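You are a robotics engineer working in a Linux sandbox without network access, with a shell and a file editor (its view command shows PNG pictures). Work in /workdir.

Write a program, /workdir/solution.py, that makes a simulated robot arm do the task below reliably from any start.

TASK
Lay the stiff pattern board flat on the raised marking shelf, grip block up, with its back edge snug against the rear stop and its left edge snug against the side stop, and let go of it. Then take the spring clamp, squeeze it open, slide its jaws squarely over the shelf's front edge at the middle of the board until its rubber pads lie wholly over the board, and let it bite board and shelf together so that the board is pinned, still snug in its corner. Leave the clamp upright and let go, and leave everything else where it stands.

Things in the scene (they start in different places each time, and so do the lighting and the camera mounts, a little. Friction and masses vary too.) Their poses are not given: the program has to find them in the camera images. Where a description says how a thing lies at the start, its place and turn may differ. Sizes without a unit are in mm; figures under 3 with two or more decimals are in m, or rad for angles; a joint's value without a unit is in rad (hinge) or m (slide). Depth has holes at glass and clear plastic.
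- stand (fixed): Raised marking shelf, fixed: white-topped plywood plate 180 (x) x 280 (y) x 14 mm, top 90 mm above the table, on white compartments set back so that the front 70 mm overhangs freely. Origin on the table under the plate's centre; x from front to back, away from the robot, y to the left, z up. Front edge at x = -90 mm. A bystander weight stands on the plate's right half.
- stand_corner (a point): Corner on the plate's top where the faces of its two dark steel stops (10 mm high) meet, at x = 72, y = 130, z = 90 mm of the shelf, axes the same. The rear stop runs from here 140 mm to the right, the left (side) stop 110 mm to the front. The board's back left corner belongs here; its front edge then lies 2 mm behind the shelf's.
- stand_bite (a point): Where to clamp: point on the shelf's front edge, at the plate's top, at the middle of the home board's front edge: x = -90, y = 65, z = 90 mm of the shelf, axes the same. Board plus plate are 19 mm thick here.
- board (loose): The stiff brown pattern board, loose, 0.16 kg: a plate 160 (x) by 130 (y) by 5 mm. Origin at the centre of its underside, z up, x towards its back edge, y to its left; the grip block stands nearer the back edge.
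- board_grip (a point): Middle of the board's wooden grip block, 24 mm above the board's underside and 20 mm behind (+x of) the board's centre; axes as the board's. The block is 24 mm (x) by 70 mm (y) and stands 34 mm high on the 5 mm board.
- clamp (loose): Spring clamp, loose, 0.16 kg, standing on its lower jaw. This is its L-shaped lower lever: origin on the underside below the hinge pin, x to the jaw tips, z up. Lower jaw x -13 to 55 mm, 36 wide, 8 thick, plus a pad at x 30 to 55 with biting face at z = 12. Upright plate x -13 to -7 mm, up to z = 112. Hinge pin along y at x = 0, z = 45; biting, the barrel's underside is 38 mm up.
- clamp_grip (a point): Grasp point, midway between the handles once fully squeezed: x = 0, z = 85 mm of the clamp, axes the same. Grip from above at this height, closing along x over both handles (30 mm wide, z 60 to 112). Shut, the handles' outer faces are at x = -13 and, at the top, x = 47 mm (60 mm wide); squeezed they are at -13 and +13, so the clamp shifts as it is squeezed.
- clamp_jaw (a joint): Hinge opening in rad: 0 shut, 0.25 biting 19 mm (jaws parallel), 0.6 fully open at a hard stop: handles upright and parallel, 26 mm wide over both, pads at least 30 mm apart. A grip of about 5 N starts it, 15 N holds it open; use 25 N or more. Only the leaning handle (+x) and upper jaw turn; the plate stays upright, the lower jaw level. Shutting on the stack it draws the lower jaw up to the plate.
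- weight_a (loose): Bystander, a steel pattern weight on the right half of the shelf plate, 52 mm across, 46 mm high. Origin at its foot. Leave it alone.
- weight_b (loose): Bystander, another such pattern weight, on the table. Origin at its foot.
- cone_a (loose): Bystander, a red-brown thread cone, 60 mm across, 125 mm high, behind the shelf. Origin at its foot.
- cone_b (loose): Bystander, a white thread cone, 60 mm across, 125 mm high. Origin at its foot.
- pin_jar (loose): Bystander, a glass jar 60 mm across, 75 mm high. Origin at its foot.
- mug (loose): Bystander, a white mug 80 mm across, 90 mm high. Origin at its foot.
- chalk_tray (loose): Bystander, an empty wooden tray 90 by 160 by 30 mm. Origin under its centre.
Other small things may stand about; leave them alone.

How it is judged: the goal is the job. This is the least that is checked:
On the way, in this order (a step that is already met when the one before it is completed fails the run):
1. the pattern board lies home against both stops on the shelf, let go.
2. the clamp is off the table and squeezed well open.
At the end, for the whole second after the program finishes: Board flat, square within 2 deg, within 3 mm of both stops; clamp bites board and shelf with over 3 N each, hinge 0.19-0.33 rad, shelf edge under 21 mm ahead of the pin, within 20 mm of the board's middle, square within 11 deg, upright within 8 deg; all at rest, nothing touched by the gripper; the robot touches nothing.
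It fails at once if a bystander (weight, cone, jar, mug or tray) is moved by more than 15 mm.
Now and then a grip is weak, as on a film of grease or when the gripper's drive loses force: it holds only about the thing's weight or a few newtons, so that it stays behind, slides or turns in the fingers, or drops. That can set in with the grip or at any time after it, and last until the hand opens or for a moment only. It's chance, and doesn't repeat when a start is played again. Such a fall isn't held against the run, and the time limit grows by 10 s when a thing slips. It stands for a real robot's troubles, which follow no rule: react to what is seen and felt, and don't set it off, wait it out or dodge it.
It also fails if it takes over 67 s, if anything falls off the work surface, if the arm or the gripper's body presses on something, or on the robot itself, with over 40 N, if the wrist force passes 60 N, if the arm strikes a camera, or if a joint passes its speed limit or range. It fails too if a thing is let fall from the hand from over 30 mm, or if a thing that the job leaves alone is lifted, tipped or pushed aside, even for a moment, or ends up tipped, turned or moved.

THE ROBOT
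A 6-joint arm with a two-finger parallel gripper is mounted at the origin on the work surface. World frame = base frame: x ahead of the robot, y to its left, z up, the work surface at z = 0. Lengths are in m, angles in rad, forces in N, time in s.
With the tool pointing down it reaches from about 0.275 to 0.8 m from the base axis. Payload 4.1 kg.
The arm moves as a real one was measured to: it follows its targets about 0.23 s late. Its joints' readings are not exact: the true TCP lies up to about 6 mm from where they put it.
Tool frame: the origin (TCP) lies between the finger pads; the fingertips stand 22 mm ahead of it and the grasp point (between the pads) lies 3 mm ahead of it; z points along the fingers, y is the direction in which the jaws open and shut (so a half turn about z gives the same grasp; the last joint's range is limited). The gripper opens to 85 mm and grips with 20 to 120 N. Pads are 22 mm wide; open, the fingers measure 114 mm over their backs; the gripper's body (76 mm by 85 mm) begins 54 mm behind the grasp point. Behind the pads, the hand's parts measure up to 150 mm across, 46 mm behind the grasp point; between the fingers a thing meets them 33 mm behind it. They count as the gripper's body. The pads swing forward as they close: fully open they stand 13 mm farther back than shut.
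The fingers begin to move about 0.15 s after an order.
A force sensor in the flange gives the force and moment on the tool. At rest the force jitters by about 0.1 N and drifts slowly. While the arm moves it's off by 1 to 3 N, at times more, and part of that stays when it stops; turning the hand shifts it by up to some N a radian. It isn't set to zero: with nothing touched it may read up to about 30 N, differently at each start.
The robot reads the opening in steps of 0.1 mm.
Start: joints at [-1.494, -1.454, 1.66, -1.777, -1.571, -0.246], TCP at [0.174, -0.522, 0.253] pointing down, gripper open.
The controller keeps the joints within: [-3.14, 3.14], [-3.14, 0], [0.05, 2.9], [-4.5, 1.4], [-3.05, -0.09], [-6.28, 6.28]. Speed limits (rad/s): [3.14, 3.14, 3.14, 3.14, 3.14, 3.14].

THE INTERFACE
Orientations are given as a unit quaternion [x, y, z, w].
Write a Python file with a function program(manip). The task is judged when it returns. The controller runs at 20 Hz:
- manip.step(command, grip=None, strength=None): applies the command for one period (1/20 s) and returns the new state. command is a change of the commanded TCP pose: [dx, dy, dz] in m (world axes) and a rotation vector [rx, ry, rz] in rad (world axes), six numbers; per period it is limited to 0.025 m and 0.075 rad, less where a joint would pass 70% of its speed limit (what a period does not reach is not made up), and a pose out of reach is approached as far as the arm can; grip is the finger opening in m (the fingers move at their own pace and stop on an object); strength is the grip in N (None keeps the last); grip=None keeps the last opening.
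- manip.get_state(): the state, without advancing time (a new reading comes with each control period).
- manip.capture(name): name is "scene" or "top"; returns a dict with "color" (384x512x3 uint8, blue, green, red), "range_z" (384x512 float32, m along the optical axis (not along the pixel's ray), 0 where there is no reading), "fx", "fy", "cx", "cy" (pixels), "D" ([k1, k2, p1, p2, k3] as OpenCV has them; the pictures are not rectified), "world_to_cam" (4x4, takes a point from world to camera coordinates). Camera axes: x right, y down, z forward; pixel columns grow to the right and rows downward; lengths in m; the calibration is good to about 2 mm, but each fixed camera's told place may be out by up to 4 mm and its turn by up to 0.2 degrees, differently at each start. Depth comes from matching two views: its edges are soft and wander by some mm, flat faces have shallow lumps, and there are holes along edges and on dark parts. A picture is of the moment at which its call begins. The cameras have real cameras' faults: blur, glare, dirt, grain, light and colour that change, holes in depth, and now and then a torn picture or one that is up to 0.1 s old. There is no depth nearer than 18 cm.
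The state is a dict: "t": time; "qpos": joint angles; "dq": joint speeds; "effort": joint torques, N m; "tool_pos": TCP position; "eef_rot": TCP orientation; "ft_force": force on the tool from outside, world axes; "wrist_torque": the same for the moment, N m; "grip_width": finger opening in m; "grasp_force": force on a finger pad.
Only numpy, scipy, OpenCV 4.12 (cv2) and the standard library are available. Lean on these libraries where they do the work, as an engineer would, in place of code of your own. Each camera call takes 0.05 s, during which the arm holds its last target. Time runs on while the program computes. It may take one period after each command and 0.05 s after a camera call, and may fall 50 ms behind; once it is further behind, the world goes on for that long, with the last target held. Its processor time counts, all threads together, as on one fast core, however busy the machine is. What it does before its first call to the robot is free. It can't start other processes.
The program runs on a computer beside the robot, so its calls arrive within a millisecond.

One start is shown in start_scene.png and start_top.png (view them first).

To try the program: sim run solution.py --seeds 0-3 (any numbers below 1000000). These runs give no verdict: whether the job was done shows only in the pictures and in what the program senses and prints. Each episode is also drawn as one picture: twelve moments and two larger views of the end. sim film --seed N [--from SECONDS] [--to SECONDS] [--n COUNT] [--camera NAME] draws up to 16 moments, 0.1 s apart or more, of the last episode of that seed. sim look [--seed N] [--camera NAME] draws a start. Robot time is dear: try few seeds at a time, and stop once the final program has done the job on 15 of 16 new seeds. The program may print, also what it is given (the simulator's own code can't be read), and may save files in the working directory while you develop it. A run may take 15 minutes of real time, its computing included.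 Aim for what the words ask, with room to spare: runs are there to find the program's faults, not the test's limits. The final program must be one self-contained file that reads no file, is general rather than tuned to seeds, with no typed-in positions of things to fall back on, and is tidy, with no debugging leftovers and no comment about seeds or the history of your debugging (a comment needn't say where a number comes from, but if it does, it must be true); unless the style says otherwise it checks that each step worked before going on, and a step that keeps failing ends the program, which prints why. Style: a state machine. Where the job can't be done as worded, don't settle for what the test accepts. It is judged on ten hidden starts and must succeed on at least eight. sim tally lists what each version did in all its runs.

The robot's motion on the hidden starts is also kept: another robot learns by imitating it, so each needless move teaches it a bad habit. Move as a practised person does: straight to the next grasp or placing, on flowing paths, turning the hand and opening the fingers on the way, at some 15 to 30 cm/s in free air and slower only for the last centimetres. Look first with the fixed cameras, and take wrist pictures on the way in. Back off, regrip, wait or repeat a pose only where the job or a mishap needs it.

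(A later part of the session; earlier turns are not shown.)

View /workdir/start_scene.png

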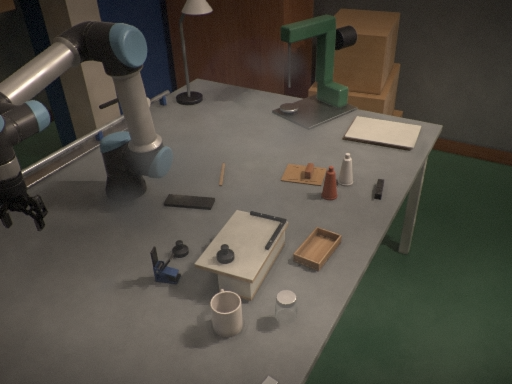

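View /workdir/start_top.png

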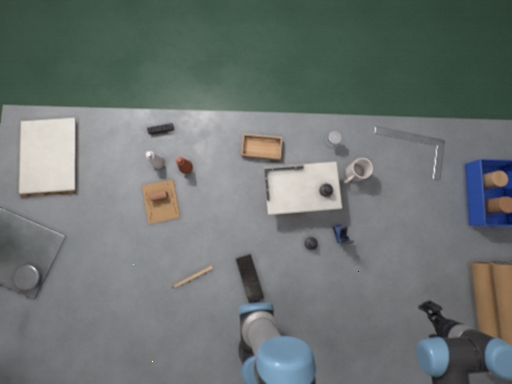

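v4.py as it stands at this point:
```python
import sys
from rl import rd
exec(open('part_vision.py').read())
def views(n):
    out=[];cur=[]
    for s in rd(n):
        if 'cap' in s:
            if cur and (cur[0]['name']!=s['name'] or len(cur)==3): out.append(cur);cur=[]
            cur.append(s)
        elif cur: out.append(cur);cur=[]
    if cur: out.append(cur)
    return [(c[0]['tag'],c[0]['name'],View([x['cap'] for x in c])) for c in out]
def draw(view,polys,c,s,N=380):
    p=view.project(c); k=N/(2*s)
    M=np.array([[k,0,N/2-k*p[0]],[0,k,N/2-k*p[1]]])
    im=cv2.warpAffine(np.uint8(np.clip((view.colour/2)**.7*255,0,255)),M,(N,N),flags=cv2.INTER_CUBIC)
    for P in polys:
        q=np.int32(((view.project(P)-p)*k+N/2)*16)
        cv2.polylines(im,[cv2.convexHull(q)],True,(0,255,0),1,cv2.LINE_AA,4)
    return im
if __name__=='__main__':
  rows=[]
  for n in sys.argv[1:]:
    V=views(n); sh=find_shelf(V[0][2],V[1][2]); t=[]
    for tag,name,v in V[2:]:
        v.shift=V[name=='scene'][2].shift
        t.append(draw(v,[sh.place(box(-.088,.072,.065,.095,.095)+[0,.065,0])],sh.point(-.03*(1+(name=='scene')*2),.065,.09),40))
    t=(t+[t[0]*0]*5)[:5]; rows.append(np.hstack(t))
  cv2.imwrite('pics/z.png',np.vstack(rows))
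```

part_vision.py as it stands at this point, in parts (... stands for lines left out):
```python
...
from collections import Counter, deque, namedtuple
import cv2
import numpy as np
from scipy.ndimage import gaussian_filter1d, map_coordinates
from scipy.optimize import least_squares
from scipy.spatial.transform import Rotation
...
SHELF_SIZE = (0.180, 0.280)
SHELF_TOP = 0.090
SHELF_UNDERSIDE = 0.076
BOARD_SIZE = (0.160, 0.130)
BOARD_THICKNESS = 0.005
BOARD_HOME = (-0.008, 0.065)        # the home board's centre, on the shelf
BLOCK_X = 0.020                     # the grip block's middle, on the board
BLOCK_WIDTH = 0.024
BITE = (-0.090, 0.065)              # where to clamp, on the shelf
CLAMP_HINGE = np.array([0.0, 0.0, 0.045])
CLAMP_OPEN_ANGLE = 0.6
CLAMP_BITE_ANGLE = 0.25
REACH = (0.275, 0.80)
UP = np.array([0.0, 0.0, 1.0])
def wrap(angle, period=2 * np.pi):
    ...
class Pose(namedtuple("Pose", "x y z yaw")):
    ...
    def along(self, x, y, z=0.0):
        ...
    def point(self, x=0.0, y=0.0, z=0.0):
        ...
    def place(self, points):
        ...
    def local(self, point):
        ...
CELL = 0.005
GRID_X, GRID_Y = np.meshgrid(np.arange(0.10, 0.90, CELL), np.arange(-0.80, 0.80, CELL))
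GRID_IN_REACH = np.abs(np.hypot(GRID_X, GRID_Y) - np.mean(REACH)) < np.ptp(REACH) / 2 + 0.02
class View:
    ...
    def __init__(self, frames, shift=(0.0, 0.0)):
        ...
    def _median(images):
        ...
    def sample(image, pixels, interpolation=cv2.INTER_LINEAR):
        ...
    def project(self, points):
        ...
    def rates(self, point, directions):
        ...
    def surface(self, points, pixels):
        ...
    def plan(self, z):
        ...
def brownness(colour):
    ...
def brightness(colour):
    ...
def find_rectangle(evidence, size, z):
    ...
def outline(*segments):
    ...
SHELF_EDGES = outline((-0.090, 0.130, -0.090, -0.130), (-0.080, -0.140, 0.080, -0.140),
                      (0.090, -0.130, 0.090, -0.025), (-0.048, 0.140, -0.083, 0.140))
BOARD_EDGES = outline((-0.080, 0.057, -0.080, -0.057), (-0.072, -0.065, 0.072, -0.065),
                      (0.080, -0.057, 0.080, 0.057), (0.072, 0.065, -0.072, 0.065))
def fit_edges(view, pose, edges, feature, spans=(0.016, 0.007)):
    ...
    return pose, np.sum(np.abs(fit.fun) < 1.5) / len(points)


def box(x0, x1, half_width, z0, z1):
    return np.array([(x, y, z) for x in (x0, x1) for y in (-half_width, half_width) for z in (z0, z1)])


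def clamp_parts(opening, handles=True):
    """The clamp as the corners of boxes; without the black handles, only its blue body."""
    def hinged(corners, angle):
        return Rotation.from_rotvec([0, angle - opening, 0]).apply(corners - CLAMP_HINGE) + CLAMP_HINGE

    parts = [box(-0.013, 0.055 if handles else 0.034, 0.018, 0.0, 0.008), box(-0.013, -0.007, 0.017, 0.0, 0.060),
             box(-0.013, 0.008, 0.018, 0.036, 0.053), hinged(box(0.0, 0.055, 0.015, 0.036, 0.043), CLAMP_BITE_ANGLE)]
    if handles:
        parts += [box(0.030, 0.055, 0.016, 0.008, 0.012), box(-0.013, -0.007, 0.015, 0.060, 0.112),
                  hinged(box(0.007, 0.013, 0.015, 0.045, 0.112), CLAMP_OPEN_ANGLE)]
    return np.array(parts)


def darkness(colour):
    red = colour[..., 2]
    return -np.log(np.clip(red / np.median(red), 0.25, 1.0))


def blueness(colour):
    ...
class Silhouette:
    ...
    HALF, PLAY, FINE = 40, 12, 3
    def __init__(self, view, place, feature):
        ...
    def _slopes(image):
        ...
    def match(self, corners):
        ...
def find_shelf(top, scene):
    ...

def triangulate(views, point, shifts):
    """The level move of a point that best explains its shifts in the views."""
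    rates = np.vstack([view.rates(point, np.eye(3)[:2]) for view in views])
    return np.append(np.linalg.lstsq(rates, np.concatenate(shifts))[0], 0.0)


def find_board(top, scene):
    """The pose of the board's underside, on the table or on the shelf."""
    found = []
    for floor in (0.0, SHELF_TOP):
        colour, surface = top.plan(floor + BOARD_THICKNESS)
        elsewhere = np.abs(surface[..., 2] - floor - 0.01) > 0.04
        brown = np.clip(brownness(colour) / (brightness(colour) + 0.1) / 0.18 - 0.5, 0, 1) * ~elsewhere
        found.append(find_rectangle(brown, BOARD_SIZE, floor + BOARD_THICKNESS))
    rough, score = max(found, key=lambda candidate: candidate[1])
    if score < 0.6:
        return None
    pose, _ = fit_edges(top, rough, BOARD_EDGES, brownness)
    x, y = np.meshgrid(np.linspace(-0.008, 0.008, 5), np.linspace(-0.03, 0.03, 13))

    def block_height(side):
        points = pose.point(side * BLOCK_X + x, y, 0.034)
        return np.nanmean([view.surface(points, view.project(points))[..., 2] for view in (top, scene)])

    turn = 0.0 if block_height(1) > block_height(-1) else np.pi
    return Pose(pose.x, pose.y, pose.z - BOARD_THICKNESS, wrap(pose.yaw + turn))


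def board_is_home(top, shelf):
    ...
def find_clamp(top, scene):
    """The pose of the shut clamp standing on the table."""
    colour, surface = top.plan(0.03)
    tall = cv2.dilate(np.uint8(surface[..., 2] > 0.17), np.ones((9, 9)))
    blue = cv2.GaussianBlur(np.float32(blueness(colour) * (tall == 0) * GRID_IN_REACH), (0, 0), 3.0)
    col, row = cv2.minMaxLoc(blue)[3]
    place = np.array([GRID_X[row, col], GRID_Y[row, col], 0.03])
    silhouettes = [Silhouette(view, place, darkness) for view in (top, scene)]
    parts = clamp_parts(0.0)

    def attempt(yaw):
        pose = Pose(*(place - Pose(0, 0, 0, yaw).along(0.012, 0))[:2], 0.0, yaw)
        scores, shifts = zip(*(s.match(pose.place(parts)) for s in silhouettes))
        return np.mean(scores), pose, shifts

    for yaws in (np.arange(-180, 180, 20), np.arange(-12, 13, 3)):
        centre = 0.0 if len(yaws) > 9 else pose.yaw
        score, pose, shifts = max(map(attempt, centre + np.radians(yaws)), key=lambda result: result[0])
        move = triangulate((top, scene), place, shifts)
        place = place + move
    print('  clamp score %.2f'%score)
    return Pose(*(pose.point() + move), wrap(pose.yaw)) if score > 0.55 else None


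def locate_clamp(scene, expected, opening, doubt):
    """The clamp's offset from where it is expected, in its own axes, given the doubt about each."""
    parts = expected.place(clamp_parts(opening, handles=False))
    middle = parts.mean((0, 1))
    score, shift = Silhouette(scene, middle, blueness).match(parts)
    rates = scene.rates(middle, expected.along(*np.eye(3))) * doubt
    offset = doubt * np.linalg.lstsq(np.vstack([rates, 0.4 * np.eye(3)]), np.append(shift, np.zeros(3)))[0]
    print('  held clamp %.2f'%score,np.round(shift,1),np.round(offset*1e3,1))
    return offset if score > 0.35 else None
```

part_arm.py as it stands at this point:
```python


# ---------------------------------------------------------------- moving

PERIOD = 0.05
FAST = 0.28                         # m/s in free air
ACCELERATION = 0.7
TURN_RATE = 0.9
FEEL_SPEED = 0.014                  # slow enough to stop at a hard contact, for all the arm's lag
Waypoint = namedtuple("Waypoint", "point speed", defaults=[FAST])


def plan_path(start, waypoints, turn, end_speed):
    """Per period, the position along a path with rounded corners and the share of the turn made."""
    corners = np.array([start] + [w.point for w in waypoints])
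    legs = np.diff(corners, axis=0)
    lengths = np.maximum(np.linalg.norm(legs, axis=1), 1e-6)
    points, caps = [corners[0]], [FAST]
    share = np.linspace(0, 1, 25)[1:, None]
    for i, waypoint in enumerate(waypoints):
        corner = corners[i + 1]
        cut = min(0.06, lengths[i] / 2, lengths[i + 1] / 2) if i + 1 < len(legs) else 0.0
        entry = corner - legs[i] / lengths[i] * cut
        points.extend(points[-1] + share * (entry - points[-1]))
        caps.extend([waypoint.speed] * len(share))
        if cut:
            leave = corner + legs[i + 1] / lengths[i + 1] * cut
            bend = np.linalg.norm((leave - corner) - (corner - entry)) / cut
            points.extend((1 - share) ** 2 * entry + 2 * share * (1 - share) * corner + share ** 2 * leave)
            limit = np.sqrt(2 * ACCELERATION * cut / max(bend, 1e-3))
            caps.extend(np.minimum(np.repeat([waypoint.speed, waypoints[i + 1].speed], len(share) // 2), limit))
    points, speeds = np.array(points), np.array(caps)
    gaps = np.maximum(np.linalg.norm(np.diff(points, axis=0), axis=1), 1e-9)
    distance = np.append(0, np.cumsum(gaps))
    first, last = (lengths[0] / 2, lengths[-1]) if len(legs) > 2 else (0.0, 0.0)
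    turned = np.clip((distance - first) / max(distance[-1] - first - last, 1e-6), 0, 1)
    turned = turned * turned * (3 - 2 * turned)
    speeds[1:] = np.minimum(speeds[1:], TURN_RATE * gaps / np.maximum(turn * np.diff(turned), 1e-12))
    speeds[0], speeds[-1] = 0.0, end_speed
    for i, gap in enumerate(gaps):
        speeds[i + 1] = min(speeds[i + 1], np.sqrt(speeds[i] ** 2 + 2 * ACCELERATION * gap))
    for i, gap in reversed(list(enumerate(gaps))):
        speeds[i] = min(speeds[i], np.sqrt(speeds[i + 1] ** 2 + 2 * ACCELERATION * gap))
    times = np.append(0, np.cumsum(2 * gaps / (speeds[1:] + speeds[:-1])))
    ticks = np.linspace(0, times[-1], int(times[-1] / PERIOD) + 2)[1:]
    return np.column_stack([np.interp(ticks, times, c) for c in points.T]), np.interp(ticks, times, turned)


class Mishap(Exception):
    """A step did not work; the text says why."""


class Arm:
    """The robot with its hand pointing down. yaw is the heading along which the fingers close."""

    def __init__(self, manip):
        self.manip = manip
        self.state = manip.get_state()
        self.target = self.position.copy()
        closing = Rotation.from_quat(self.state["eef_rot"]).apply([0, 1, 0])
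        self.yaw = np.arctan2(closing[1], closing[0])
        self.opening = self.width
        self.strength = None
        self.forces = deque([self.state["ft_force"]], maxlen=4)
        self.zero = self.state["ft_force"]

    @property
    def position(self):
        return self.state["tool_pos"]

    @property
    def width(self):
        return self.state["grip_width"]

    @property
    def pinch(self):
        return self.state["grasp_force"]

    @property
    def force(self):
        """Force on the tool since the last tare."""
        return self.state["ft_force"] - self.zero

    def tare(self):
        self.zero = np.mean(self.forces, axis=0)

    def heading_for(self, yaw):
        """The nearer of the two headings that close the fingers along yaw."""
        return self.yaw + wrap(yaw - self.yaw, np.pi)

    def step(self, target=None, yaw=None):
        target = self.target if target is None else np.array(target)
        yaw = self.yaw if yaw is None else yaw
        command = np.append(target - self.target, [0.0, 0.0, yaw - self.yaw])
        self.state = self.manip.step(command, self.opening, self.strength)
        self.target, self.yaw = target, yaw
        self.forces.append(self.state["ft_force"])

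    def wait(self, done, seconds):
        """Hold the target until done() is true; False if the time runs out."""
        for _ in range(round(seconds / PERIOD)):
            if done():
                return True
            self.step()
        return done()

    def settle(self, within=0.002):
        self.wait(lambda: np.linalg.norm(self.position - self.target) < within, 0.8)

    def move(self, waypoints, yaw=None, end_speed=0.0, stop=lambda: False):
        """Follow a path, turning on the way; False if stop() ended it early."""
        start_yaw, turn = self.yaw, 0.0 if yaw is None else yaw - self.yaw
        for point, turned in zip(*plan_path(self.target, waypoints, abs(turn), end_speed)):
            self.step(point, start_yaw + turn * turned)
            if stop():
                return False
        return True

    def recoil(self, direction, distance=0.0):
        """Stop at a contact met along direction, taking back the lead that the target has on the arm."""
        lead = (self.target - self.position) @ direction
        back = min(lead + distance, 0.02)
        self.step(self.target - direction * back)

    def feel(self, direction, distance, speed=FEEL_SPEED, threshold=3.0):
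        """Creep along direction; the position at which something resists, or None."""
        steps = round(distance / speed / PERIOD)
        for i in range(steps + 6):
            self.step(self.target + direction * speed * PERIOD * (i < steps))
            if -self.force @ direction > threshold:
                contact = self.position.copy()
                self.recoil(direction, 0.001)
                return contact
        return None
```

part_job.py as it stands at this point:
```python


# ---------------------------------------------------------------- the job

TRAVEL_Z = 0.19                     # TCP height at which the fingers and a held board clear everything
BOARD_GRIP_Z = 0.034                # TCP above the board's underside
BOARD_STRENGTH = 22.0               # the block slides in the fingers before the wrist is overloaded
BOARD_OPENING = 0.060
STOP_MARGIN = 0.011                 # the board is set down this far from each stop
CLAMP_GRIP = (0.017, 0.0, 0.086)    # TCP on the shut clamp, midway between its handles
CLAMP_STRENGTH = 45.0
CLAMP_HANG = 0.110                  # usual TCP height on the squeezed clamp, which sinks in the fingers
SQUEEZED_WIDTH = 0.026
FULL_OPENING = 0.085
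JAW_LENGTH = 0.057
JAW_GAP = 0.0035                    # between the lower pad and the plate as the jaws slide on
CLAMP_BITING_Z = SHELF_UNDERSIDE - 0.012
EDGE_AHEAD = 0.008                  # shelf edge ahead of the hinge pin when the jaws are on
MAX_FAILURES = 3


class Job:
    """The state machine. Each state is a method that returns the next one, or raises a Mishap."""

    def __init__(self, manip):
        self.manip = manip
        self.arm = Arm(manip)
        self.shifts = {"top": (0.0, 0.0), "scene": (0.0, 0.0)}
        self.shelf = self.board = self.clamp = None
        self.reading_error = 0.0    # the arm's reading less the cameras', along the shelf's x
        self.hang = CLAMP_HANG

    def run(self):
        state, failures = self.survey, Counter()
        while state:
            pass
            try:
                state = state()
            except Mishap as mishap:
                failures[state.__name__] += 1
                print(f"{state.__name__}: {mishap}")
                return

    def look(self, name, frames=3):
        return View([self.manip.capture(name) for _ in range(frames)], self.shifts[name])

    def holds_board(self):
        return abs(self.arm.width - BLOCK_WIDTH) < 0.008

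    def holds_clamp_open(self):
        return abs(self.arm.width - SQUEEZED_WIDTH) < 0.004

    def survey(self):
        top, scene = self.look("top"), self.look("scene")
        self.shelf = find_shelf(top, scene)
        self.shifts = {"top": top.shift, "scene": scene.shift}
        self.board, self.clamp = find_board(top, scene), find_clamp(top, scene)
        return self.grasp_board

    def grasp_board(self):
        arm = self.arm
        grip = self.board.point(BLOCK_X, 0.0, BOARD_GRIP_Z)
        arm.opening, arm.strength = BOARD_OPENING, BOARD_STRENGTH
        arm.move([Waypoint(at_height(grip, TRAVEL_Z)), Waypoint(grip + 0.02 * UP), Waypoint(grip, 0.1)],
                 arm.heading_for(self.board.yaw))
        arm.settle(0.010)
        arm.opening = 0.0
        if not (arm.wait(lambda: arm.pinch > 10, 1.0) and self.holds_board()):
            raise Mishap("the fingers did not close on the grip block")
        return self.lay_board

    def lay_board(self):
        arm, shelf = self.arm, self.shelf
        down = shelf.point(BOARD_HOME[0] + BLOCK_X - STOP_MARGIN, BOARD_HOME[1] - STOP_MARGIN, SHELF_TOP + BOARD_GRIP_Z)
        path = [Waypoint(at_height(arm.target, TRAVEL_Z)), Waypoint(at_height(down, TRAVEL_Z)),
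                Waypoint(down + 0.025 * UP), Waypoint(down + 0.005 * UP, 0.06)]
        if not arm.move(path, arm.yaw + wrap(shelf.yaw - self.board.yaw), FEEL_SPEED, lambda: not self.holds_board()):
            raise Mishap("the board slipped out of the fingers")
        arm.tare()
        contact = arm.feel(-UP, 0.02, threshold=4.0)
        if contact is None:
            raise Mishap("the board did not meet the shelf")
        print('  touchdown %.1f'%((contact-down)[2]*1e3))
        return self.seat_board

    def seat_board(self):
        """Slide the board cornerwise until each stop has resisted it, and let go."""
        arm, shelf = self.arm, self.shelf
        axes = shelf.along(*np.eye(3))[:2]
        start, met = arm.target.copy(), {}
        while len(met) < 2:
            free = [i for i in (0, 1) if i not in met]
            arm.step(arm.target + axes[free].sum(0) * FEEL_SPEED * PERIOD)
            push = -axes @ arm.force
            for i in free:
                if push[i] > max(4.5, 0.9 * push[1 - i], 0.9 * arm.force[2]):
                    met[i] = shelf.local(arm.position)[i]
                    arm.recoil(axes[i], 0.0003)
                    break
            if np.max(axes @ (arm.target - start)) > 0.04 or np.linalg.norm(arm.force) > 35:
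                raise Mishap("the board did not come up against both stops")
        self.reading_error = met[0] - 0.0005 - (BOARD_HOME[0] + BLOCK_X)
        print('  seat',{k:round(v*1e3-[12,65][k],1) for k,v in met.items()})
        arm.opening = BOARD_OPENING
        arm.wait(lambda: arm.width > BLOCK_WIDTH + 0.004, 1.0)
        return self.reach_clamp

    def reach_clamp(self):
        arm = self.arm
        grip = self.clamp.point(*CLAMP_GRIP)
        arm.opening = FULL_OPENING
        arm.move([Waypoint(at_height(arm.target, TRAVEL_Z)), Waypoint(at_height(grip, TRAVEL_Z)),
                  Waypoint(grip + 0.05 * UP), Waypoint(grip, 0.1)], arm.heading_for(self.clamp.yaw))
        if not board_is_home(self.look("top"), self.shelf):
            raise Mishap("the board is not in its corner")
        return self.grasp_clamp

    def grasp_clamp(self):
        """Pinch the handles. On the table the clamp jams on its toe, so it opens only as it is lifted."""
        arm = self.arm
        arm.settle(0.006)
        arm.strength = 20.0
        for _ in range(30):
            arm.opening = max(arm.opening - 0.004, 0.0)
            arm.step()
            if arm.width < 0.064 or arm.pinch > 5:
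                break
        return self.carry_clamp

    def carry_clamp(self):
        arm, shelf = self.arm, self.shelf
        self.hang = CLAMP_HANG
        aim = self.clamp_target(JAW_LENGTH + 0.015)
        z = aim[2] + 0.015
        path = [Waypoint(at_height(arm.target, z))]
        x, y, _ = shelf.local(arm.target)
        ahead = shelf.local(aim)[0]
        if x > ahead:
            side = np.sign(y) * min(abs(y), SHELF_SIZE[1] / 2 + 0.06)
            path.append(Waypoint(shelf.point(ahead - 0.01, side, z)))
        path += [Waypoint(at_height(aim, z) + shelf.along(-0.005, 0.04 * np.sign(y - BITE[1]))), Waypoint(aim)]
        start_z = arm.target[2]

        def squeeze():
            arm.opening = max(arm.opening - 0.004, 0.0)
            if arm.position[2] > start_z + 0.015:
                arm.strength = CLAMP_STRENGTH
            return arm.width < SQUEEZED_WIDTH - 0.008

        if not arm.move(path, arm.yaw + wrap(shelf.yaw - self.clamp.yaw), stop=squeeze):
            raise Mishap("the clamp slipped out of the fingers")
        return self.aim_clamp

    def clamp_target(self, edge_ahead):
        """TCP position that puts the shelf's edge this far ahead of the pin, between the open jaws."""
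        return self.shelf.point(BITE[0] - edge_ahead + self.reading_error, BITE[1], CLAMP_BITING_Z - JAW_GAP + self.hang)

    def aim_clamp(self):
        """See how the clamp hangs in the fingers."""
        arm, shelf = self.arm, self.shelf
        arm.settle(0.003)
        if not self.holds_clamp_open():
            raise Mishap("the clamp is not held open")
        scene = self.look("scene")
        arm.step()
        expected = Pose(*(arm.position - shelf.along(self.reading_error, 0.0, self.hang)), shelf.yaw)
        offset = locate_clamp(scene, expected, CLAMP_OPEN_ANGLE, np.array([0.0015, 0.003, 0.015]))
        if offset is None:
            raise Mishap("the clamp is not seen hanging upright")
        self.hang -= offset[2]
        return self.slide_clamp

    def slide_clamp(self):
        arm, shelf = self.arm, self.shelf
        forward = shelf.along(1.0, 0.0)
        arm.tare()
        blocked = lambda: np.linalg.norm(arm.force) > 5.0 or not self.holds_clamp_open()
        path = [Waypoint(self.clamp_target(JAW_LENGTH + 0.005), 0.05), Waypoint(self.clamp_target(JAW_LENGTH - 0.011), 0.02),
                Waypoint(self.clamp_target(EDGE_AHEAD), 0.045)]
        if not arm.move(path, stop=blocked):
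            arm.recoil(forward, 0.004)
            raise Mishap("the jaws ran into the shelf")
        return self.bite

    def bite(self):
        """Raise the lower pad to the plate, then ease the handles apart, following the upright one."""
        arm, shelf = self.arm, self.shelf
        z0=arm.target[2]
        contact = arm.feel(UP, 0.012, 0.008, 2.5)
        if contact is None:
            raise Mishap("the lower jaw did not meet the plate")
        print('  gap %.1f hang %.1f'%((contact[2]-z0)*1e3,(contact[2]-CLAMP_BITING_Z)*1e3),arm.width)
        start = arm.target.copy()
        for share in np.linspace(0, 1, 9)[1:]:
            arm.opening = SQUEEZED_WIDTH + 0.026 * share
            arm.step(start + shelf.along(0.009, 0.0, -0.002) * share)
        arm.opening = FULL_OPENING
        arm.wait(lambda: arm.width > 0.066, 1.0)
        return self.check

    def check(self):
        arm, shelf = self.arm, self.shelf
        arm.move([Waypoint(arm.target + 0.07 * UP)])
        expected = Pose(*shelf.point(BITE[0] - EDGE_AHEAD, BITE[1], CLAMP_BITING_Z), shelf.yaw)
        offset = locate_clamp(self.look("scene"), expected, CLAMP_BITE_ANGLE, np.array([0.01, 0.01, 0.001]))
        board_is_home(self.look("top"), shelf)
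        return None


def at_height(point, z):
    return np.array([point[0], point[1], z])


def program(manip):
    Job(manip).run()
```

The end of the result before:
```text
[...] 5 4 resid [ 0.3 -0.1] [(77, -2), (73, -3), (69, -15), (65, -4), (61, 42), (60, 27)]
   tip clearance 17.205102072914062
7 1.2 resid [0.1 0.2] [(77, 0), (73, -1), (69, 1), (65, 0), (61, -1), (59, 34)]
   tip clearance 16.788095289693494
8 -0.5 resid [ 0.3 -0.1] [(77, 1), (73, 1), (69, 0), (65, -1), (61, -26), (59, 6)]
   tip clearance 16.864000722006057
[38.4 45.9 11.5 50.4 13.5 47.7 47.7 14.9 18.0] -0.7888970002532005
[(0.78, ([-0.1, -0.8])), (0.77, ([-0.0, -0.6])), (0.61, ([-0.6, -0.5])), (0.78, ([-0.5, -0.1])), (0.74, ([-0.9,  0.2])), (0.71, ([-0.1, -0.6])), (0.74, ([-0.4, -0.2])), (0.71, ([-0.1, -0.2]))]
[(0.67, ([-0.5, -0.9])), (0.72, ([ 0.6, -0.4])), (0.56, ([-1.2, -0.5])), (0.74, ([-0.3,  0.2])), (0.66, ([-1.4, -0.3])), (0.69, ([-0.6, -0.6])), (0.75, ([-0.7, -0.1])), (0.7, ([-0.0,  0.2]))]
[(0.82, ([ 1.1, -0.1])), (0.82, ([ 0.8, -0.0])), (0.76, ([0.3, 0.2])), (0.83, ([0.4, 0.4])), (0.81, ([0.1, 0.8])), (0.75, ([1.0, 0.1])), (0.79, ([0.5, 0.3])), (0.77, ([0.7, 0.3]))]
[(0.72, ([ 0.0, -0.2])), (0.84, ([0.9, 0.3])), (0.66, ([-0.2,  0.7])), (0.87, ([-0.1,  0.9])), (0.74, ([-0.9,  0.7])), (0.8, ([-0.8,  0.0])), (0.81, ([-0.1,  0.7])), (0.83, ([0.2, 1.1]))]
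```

```bash
cd /workdir; python3 - <<'E'
s=open('part_vision.py').read()
a,b=s.index("def clamp_parts"),s.index("def darkness")
s=s[:a]+'''def clamp_parts(opening):
    """The clamp as the corners of boxes: its blue upper body, its blue lower jaw, and its black parts."""
    def hinged(corners, drawn_at):
        return Rotation.from_rotvec([0, drawn_at - opening, 0]).apply(corners - CLAMP_HINGE) + CLAMP_HINGE

    upper = [box(-0.013, -0.007, 0.017, 0.008, 0.060), box(-0.013, 0.008, 0.018, 0.036, 0.053),
             hinged(box(0.0, 0.055, 0.015, 0.037, 0.044), CLAMP_BITE_ANGLE)]
    lower = [box(-0.013, 0.032, 0.018, 0.0, 0.008)]
    black = [box(0.030, 0.055, 0.018, 0.0, 0.012), box(-0.013, -0.007, 0.015, 0.060, 0.112),
             hinged(box(0.007, 0.013, 0.015, 0.045, 0.112), CLAMP_OPEN_ANGLE)]
    return np.array(upper), np.array(lower), np.array(black)


SHUT_CLAMP = np.vstack(clamp_parts(0.0))
OPEN_CLAMP_BLUE = np.vstack(clamp_parts(CLAMP_OPEN_ANGLE)[:2])
BITING_CLAMP_BLUE = clamp_parts(CLAMP_BITE_ANGLE)[0]


'''+s[b:]
a,b=s.index("def find_board"),s.index("    pose, _ = fit_edges(top, rough, BOARD")
s=s[:a]+'''def find_board(top, scene):
    """The pose of the board's underside: on the table, on the shelf, or propped on something."""
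    colour, surface = top.plan(SHELF_TOP / 2)
    brown = np.clip(brownness(colour) / (brightness(colour) + 0.1) / 0.18 - 0.5, 0, 1)
    rough, score = find_rectangle(brown, BOARD_SIZE, SHELF_TOP / 2)
    print('  board score %.2f'%score)
    if score < 0.6:
        return None
    near = np.hypot(GRID_X - rough.x, GRID_Y - rough.y) < min(BOARD_SIZE) / 2
    z = np.nanmedian(surface[near][:, 2]) - BOARD_THICKNESS
    print('  board z %.1f'%(z*1e3))
    z = next((floor for floor in (0.0, SHELF_TOP) if not abs(z - floor) > 0.009), z) + BOARD_THICKNESS
    ray = rough.point() - top.centre
    rough = Pose(*(top.centre + ray * (z - top.centre[2]) / ray[2]), rough.yaw)
'''+s[b:]
a=s.index("    silhouettes = [Silhouette(view, place, darkness)")
s=s[:a]+'''    silhouettes = [Silhouette(view, place, darkness) for view in (top, scene)]

    def attempt(yaw):
        pose = Pose(*(place - Pose(0, 0, 0, yaw).along(0.012, 0))[:2], 0.0, yaw)
        scores, shifts = zip(*(s.match(pose.place(SHUT_CLAMP)) for s in silhouettes))
        return np.mean(scores), pose, shifts

    best_yaw = 0.0
    for turns in (np.arange(-180, 180, 15), np.arange(-12, 13, 3)):
        score, best, shifts = max(map(attempt, best_yaw + np.radians(turns)), key=lambda result: result[0])
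        move = triangulate((top, scene), place, shifts)
        place, best_yaw = place + move, best.yaw
    print('  clamp score %.2f'%score)
    return Pose(*(best.point() + move), wrap(best_yaw)) if score > 0.58 else None


def clamp_offset(scene, expected, parts, doubt):
    """How far the clamp's blue parts are from an expected pose, given the doubt along each of its axes."""
    corners = expected.place(parts)
    middle = corners.mean((0, 1))
    score, shift = Silhouette(scene, middle, blueness).match(corners)
    rates = scene.rates(middle, expected.along(*np.eye(3))) * doubt
    offset = doubt * np.linalg.lstsq(np.vstack([rates, 0.4 * np.eye(3)]), np.append(shift, np.zeros(3)))[0]
    print('  held clamp %.2f'%score,np.round(shift,1),np.round(offset*1e3,1))
    return offset if score > 0.45 else None


def find_biting_clamp(scene, shelf):
    """Where the clamp's pin is on the shelf (x, y), if the clamp sits on the front edge."""
    x, y = BITE[0] - 0.02, BITE[1]
    expected = Pose(*shelf.point(x, y, CLAMP_BITING_Z), shelf.yaw)
    offset = clamp_offset(scene, expected, BITING_CLAMP_BLUE, np.array([0.02, 0.01, 0.001]))
    return None if offset is None else offset[:2] + (x, y)
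'''
s=s.replace("REACH = (","CLAMP_BITING_Z = SHELF_UNDERSIDE - 0.012    # the clamp's underside when its lower pad is on the plate\nREACH = (")
open('part_vision.py','w').write(s)

s=open('part_arm.py').read()
s=s[:s.index("class Mishap")]+s[s.index("class Arm"):]
s=s.replace('''    def heading_for''','''    def bumped(self):
        """Whether the force has just jumped. Slow changes, as from turning the hand, are tared away."""
        if np.linalg.norm(self.force) > 6.0:
            return True
        self.tare()
        return False

    def heading_for''')
s=s.replace('''        lead = (self.target - self.position) @ direction
        back = min(lead + distance, 0.02)
        self.step(self.target - direction * back)
''','''        back = (self.target - self.position) @ direction + distance
        steps = int(abs(back) / 0.02) + 1
        for _ in range(steps):
            self.step(self.target - direction * back / steps)
''')
s=s.replace('''    def move(self''','''    def release(self, opening, clear):
        """Open the fingers, and wait until they are at least this far apart."""
        self.opening = opening
        self.wait(lambda: self.width > clear, 1.0)

    def move(self''')
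open('part_arm.py','w').write(s)
E
cat > part_job.py <<'E'


# ---------------------------------------------------------------- the job

TRAVEL_Z = 0.195                    # TCP height at which the fingers and a held board clear everything
FULL_OPENING = 0.085
BOARD_GRIP_Z = 0.034                # TCP above the board's underside
BOARD_OPENING = 0.060
BOARD_STRENGTH = 22.0               # light, so that the block gives in the fingers at a knock
STOP_MARGIN = 0.011                 # the board is set down this far from each stop
CLAMP_GRIP = (0.017, 0.0, 0.086)    # TCP on the shut clamp, midway between its handles
CLAMP_HANG = 0.110                  # TCP above the clamp's underside once squeezed: it sinks as it opens
PINCH_STRENGTH = 20.0
SQUEEZE_STRENGTH = 45.0
SQUEEZE_STEP = 0.004                # closing of the fingers per period
SQUEEZED_WIDTH = 0.026
JAW_LENGTH = 0.057
JAW_GAP = 0.004                     # between the lower pad and the plate as the jaws slide on
EDGE_CLEAR = JAW_LENGTH + 0.016     # shelf edge ahead of the pin before the jaws slide on
EDGE_HOME = 0.008                   # and after
MAX_FAILURES = 3


class Mishap(Exception):
    """A step did not work. It says why, and names the state to go on with."""

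    def __init__(self, reason, remedy):
        super().__init__(reason)
        self.remedy = remedy


def at_height(point, z):
    return np.array([point[0], point[1], z])


class Job:
    """The state machine. Each state is a method that returns the next one, or raises a Mishap.

    survey > grasp_board > lay_board > seat_board > reach_clamp > lift_clamp > carry_clamp
    > aim_clamp > slide_clamp > bite > inspect. A mishap leads through withdraw back to survey.
    """

    def __init__(self, manip):
        self.manip = manip
        self.arm = Arm(manip)
        self.failures = Counter()
        self.shifts = {"top": (0.0, 0.0), "scene": (0.0, 0.0)}
        self.shelf = self.board = self.clamp = None
        self.board_home = False
        self.clamp_offered = False  # whether the clamp has been brought to the shelf
        self.pin = None             # where on the shelf a biting clamp was seen
        self.reading_error = 0.0    # the arm's reading less the cameras', along the shelf's x
        self.hang = CLAMP_HANG

    def run(self):
        state = self.survey
        while state:
            try:
                state = state()
            except Mishap as mishap:
                name = state.__name__
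                self.failures[name] += 1
                print(f"{self.arm.state['t']:.1f} s, {name}: {mishap}")
                if self.failures[name] >= MAX_FAILURES:
                    print(f"Giving up: {name} has failed {MAX_FAILURES} times.")
                    return
                state = mishap.remedy
        print("Done: the board is home and the clamp pins it.")

    # ---- helpers

    def look(self, name):
        return View([self.manip.capture(name) for _ in range(3)], self.shifts[name])

    def holds_board(self):
        return abs(self.arm.width - BLOCK_WIDTH) < 0.008

    def holds_clamp(self):
        return self.arm.width > SQUEEZED_WIDTH - 0.006

    def holds_clamp_open(self):
        return self.holds_clamp() and self.arm.width < SQUEEZED_WIDTH + 0.003

    def jaws_at(self, edge_ahead):
        """The TCP position that has the shelf's edge between the open jaws, this far ahead of the pin."""
        return self.shelf.point(BITE[0] - edge_ahead + self.reading_error, BITE[1],
                                CLAMP_BITING_Z - JAW_GAP + self.hang)

    def reach(self, grip, yaw, opening, slow_for):
        """Swing the open hand over to a grasp and down on to it."""
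        arm = self.arm
        arm.opening = opening
        path = [Waypoint(at_height(grip, max(TRAVEL_Z, grip[2] + slow_for + 0.01))),
                Waypoint(grip + slow_for * UP), Waypoint(grip, 0.1)]
        if arm.target[2] < TRAVEL_Z - 0.01:
            path.insert(0, Waypoint(at_height(arm.target, TRAVEL_Z)))
        arm.tare()
        if not arm.move(path, arm.heading_for(yaw), stop=lambda: arm.bumped() and arm.force[2] > 8.0):
            arm.recoil(-UP, 0.01)
            raise Mishap("the fingers came down on something", self.withdraw)

    def squeeze(self):
        self.arm.opening = max(self.arm.opening - SQUEEZE_STEP, 0.0)

    def round_the_shelf(self, beside, z):
        """The way, if one is needed, between a place beside the shelf and the space before it."""
        x, y, _ = self.shelf.local(beside)
        front = BITE[0] - EDGE_CLEAR - 0.02
        side = np.clip(y, -SHELF_SIZE[1] / 2 - 0.065, SHELF_SIZE[1] / 2 + 0.065)
        return [Waypoint(self.shelf.point(front, side, z))] if x > front + 0.02 else []

    # ---- looking

    def survey(self):
        """Find the things, and take the job up where it stands."""
        top, scene = self.look("top"), self.look("scene")
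        if self.shelf is None:
            self.shelf = find_shelf(top, scene)
            if self.shelf is None:
                raise Mishap("the shelf is not seen", self.survey)
            self.shifts = {"top": top.shift, "scene": scene.shift}
        self.board_home = self.board is not None and board_is_home(top, self.shelf)
        self.pin = find_biting_clamp(scene, self.shelf) if self.clamp_offered else None
        if self.pin is not None:
            return None if self.board_home and self.clamp_is_home() else self.retake_clamp
        self.clamp = find_clamp(top, scene)
        if self.clamp is None:
            raise Mishap("no clamp is seen standing within reach", self.survey)
        if self.board_home:
            return self.reach_clamp
        board = find_board(top, scene)
        if board is None:
            raise Mishap("no board is seen lying within reach", self.survey)
        self.board = board
        return self.grasp_board

    def clamp_is_home(self):
        return BITE[0] - self.pin[0] < 0.018 and abs(self.pin[1] - BITE[1]) < 0.015

    def withdraw(self):
        """Take the empty hand up and out of the cameras' way."""
        arm = self.arm
        arm.release(FULL_OPENING, min(arm.width + 0.02, 0.08) if self.holds_clamp() else 0.0)
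        above = at_height(arm.target, max(arm.target[2] + 0.01, TRAVEL_Z + 0.04))
        radius = np.hypot(*above[:2])
        inward = at_height(above * max(radius - 0.2, REACH[0] + 0.025) / radius, above[2])
        arm.move([Waypoint(above), Waypoint(inward)])
        arm.settle(0.02)
        return self.survey

    # ---- the board

    def grasp_board(self):
        arm = self.arm
        arm.strength = BOARD_STRENGTH
        self.reach(self.board.point(BLOCK_X, 0.0, BOARD_GRIP_Z), self.board.yaw, BOARD_OPENING, 0.02)
        arm.settle(0.010)
        arm.opening = 0.0
        if not (arm.wait(lambda: arm.pinch > 10.0, 0.8) and self.holds_board()):
            raise Mishap("the fingers did not take hold of the grip block", self.withdraw)
        return self.lay_board

    def lay_board(self):
        """Carry the board over and lower it on to the shelf, a little short of both stops."""
        arm, shelf = self.arm, self.shelf
        margin = STOP_MARGIN + 0.004 * self.failures["seat_board"]
        down = shelf.point(BOARD_HOME[0] + BLOCK_X - margin, BOARD_HOME[1] - margin, SHELF_TOP + BOARD_GRIP_Z)
        path = [Waypoint(at_height(arm.target, TRAVEL_Z)), Waypoint(at_height(down, TRAVEL_Z)),
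                Waypoint(down + 0.028 * UP), Waypoint(down + 0.005 * UP, 0.06)]

        def lost_or_landed():
            if np.hypot(*(arm.target - down)[:2]) > 0.002:
                arm.tare()
            return not self.holds_board() or arm.bumped()

        arrived = arm.move(path, arm.yaw + wrap(shelf.yaw - self.board.yaw), FEEL_SPEED, lost_or_landed)
        if not self.holds_board():
            raise Mishap("the board slipped out of the fingers", self.withdraw)
        if not arrived:
            arm.recoil(-UP, 0.003)
            arm.settle(0.001)
        contact = arm.feel(-UP, arm.target[2] - down[2] + 0.008, threshold=4.0)
        print('  touchdown',contact is not None and round((contact-down)[2]*1e3,1))
        if contact is not None and contact[2] > down[2] + 0.003:    # it hangs askew: press it flat
            contact = arm.feel(-UP, arm.target[2] - down[2] + 0.008, threshold=14.0)
        if contact is None or not self.holds_board():
            raise Mishap("the board was not felt to land on the shelf", self.withdraw)
        return self.seat_board

    def seat_board(self):
        """Slide the board cornerwise until each stop has resisted it, and let go."""
        arm, shelf = self.arm, self.shelf
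        axes = shelf.along(*np.eye(3))[:2]
        corner = np.array([BOARD_HOME[0] + BLOCK_X, BOARD_HOME[1]])
        free = [0, 1]
        while free:
            arm.step(arm.target + axes[free].sum(0) * FEEL_SPEED * PERIOD)
            beyond = shelf.local(arm.position)[:2] - corner
            push = -axes @ arm.force
            for axis in free:
                if push[axis] > max(4.5, 0.9 * push[1 - axis], 0.9 * arm.force[2]):    # more than mere rubbing
                    arm.recoil(axes[axis], 0.0003)
                    free.remove(axis)
                    print('  seat',axis,round(beyond[axis]*1e3,1))
                    if axis == 0:
                        self.reading_error = beyond[0]
                    break
            else:
                if beyond[free].max() > 0.016 or np.linalg.norm(arm.force) > 35.0:
                    arm.recoil(axes[free[0]], 0.001)
                    raise Mishap("the board did not come up against both stops", self.withdraw)
        arm.release(BOARD_OPENING, BLOCK_WIDTH + 0.004)
        return self.reach_clamp

    # ---- the clamp

    def reach_clamp(self):
        """Go to the clamp. With the arm out of the way, see that the board has stayed in its corner."""
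        grip = self.clamp.point(*CLAMP_GRIP) + self.shelf.along(self.reading_error / 2, 0.0)
        self.reach(grip, self.clamp.yaw, FULL_OPENING, 0.045)
        self.board_home = self.board_home or board_is_home(self.look("top"), self.shelf)
        if not self.board_home:
            raise Mishap("the board is not in its corner", self.withdraw)
        return self.pinch_clamp

    def pinch_clamp(self):
        """Bring the pads up to the handles. On the table the clamp jams on its toe: it opens only in the air."""
        arm = self.arm
        arm.settle(0.008)
        arm.strength = PINCH_STRENGTH
        self.hang = CLAMP_HANG
        if not arm.wait(lambda: self.squeeze() or arm.width < 0.064, 1.5):
            raise Mishap("the fingers did not close on the handles", self.withdraw)
        return self.carry_clamp

    def carry_clamp(self):
        """Lift the clamp, squeezing it open, and bring it round to face the shelf's front edge."""
        arm, shelf = self.arm, self.shelf
        aim = self.jaws_at(EDGE_CLEAR)
        z = aim[2] + 0.012
        side = np.clip(shelf.local(arm.target)[1] - BITE[1], -0.04, 0.04)
        path = [Waypoint(at_height(arm.target, z)), *self.round_the_shelf(arm.target, z),
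                Waypoint(at_height(aim, z) + shelf.along(-0.005, side)), Waypoint(aim)]
        start_time, start_z = arm.state["t"], arm.target[2]

        def lost_or_shut():
            self.squeeze()
            if arm.position[2] > start_z + 0.015:
                arm.strength = SQUEEZE_STRENGTH
            return not (self.holds_clamp_open() if arm.state["t"] > start_time + 1.0 else self.holds_clamp())

        if not arm.move(path, arm.yaw + wrap(shelf.yaw - self.clamp.yaw), stop=lost_or_shut):
            raise Mishap("the clamp has shut or slipped out of the fingers", self.put_clamp_back)
        return self.aim_clamp

    def aim_clamp(self):
        """See whether the clamp has slid in the fingers, and allow for it."""
        arm, shelf = self.arm, self.shelf
        arm.settle(0.004)
        scene = self.look("scene")
        arm.step()
        expected = Pose(*(arm.position - shelf.along(self.reading_error, 0.0, self.hang)), shelf.yaw)
        offset = clamp_offset(scene, expected, OPEN_CLAMP_BLUE, np.array([0.0015, 0.003, 0.015]))
        if offset is None or not self.holds_clamp_open():
            raise Mishap("the clamp does not hang open and upright", self.put_clamp_back)
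        if not -0.002 < offset[2] < 0.006:
            self.hang -= offset[2]
        return self.slide_clamp

    def slide_clamp(self):
        """Slide the open jaws over board and shelf, slowest while their tips pass the edge."""
        arm = self.arm
        self.clamp_offered = True
        path = [Waypoint(self.jaws_at(JAW_LENGTH + 0.006), 0.05), Waypoint(self.jaws_at(JAW_LENGTH - 0.010), 0.02),
                Waypoint(self.jaws_at(EDGE_HOME), 0.045)]
        arm.tare()
        if not arm.move(path, stop=lambda: np.linalg.norm(arm.force) > 6.0 or not self.holds_clamp()):
            arm.recoil(self.shelf.along(1.0, 0.0), 0.002)
            arm.settle(0.001)
            edge_ahead = BITE[0] + self.reading_error - self.shelf.local(arm.position)[0]
            if edge_ahead > 0.028 or not self.holds_clamp():
                raise Mishap("the jaws did not slide on", self.put_clamp_back)
        return self.bite

    def bite(self):
        """Raise the lower pad to the plate, then ease the handles apart while the upright one stays put."""
        arm = self.arm
        z0=arm.target[2]
        if self.holds_clamp_open():
            c=arm.feel(UP, 2 * JAW_GAP, speed=0.008, threshold=2.5)
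            print('  gap',c is not None and round((c[2]-z0)*1e3,1),'hang %.1f'%(self.hang*1e3))
        start = arm.target.copy()
        for share in np.linspace(0, 1, 9)[1:]:
            arm.opening = SQUEEZED_WIDTH * (1 + share)
            arm.step(start + self.shelf.along(0.010, 0.0, -0.002) * share)
        arm.release(FULL_OPENING, 0.066)
        return self.inspect

    def inspect(self):
        arm, shelf = self.arm, self.shelf
        arm.move([Waypoint(arm.target + 0.06 * UP), Waypoint(arm.target + shelf.along(-0.05, 0.0, 0.08))])
        self.pin = find_biting_clamp(self.look("scene"), shelf)
        print('  pin',self.pin is not None and np.round((self.pin-BITE)*1e3,1))
        if self.pin is None or not self.clamp_is_home():
            raise Mishap("the clamp is not seen biting in its place", self.withdraw)
        if not board_is_home(self.look("top"), shelf):
            raise Mishap("the board is not seen in its corner", self.withdraw)
        return None

    # ---- remedies with the clamp

    def put_clamp_back(self):
        """If the clamp is still in the fingers, stand it where it came from, to be gripped afresh."""
        arm, shelf = self.arm, self.shelf
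        arm.settle(0.01)
        if not self.holds_clamp():
            return self.withdraw
        arm.strength = PINCH_STRENGTH
        down = self.clamp.point(0.0, 0.0, self.hang + 0.022)
        z = max(arm.target[2], down[2])
        x, y, _ = shelf.local(arm.target)
        path = [Waypoint(at_height(down, z)), Waypoint(down, 0.1)]
        if abs(y) < SHELF_SIZE[1] / 2 + 0.04:
            clear = shelf.point(min(x, BITE[0] - EDGE_CLEAR - 0.02), y, z)
            path = [Waypoint(clear, 0.06), *self.round_the_shelf(down, z), *path]
        heading = arm.heading_for(self.clamp.yaw)
        if arm.move(path, heading, FEEL_SPEED, lambda: not self.holds_clamp()):
            arm.settle(0.004)
            arm.tare()
            arm.feel(-UP, 0.05)
            start = arm.target.copy()
            for share in np.linspace(0, 1, 13)[1:] if self.holds_clamp_open() else ():
                arm.opening = SQUEEZED_WIDTH + 0.036 * share
                arm.step(start + self.clamp.along(0.017, 0.0, -0.004) * share)
        return self.withdraw

    def retake_clamp(self):
        """Squeeze open a clamp that bites in the wrong place, or on a board that has shifted."""
        arm, shelf = self.arm, self.shelf
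        pin = shelf.point(self.pin[0] + self.reading_error, self.pin[1], CLAMP_BITING_Z + CLAMP_GRIP[2] + 0.01)
        arm.strength = PINCH_STRENGTH
        self.reach(pin + shelf.along(0.011, 0.0), shelf.yaw, FULL_OPENING, 0.035)
        arm.settle()
        arm.tare()
        for _ in range(50):         # the hand gives way upwards, as the clamp sinks in the fingers
            self.squeeze()
            shift = np.clip((arm.opening - SQUEEZED_WIDTH) / 2, 0.0, 0.011)
            rise = np.clip(arm.force[2] * 0.0002, -0.001, 0.001)
            arm.step(at_height(pin + shelf.along(shift, 0.0), arm.target[2] + rise))
            if self.holds_clamp_open():
                break
        arm.opening, arm.strength = 0.0, SQUEEZE_STRENGTH
        arm.wait(lambda: False, 0.3)
        contact = arm.feel(UP, 0.02, speed=0.008, threshold=3.0) if self.holds_clamp_open() else None
        if contact is None:
            raise Mishap("the biting clamp did not open in the fingers", self.withdraw)
        self.hang = contact[2] - CLAMP_BITING_Z
        print('  retake hang',self.hang)
        arm.move([Waypoint(at_height(arm.target, contact[2] - JAW_GAP), 0.03)])
        if not self.board_home:
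            return self.put_clamp_back
        arm.move([Waypoint(self.jaws_at(EDGE_HOME), 0.03)], stop=arm.bumped)
        return self.bite


def program(manip):
    Job(manip).run()
E
python3 - <<'E'
s=open('/workdir/part_vision.py').read()
exec(s)
import pickle,time
for i in range(8):
    d=pickle.load(open(f'/workdir/data/s{i}.pkl','rb')); t,sc=View(d['top'][:3]),View(d['scene'][:3]); sh=find_shelf(t,sc); print(np.round(find_board(t,sc),3),np.round(find_clamp(t,sc),3),find_biting_clamp(sc,sh))
E
```

```text
  board score 0.94
  board z -0.4
  clamp score 0.68
  held clamp 0.22 [ 12.  -11.2] [-12.8  65.7   0.6]
[ 0.583  0.302 -0.    -0.103] [ 0.42  -0.365  0.    -0.419] None
  board score 0.99
  board z 2.3
  clamp score 0.80
  held clamp 0.24 [11.3  8.6] [ 50.  -33.9  -0.5]
[ 0.568  0.378 -0.     0.01 ] [ 0.389 -0.302  0.    -0.105] None
  board score 0.95
  board z 0.8
  clamp score 0.74
  held clamp 0.40 [ 9.8 11. ] [ 69.2 -30.2  -0.5]
[ 0.522  0.374 -0.    -0.255] [ 0.568 -0.397  0.     0.   ] None
  board score 0.93
  board z -0.2
  clamp score 0.75
  held clamp 0.00 [ 3.1 11.2] [ 39.3 -46.1  -0.6]
[ 0.484  0.332 -0.    -0.326] [ 0.496 -0.434  0.     0.209] None
  board score 0.94
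  board z -0.0
  clamp score 0.72
  held clamp 0.36 [ 0.4 -7.8] [-29.1  32.6   0.4]
[ 0.488  0.431 -0.    -0.269] [ 0.595 -0.286  0.     0.209] None
  board score 0.95
  board z 0.2
  clamp score 0.80
  held clamp 0.23 [10.7  8.9] [ 64.5 -24.8  -0.5]
[ 0.325 -0.277 -0.    -0.439] [0.391 0.454 0.    0.105] None
  board score 0.94
  board z 1.7
  clamp score 0.83
  held clamp 0.32 [12.  -3.2] [24.4 34.9  0.3]
[ 0.504 -0.486 -0.    -0.217] [0.443 0.425 0.    0.209] None
  board score 0.93
  board z 0.4
  clamp score 0.76
  held clamp 0.28 [  5.5 -11.4] [-23.3  59.5   0.7]
[ 0.515  0.457 -0.     0.29 ] [ 0.487 -0.455  0.    -0.419] None
```

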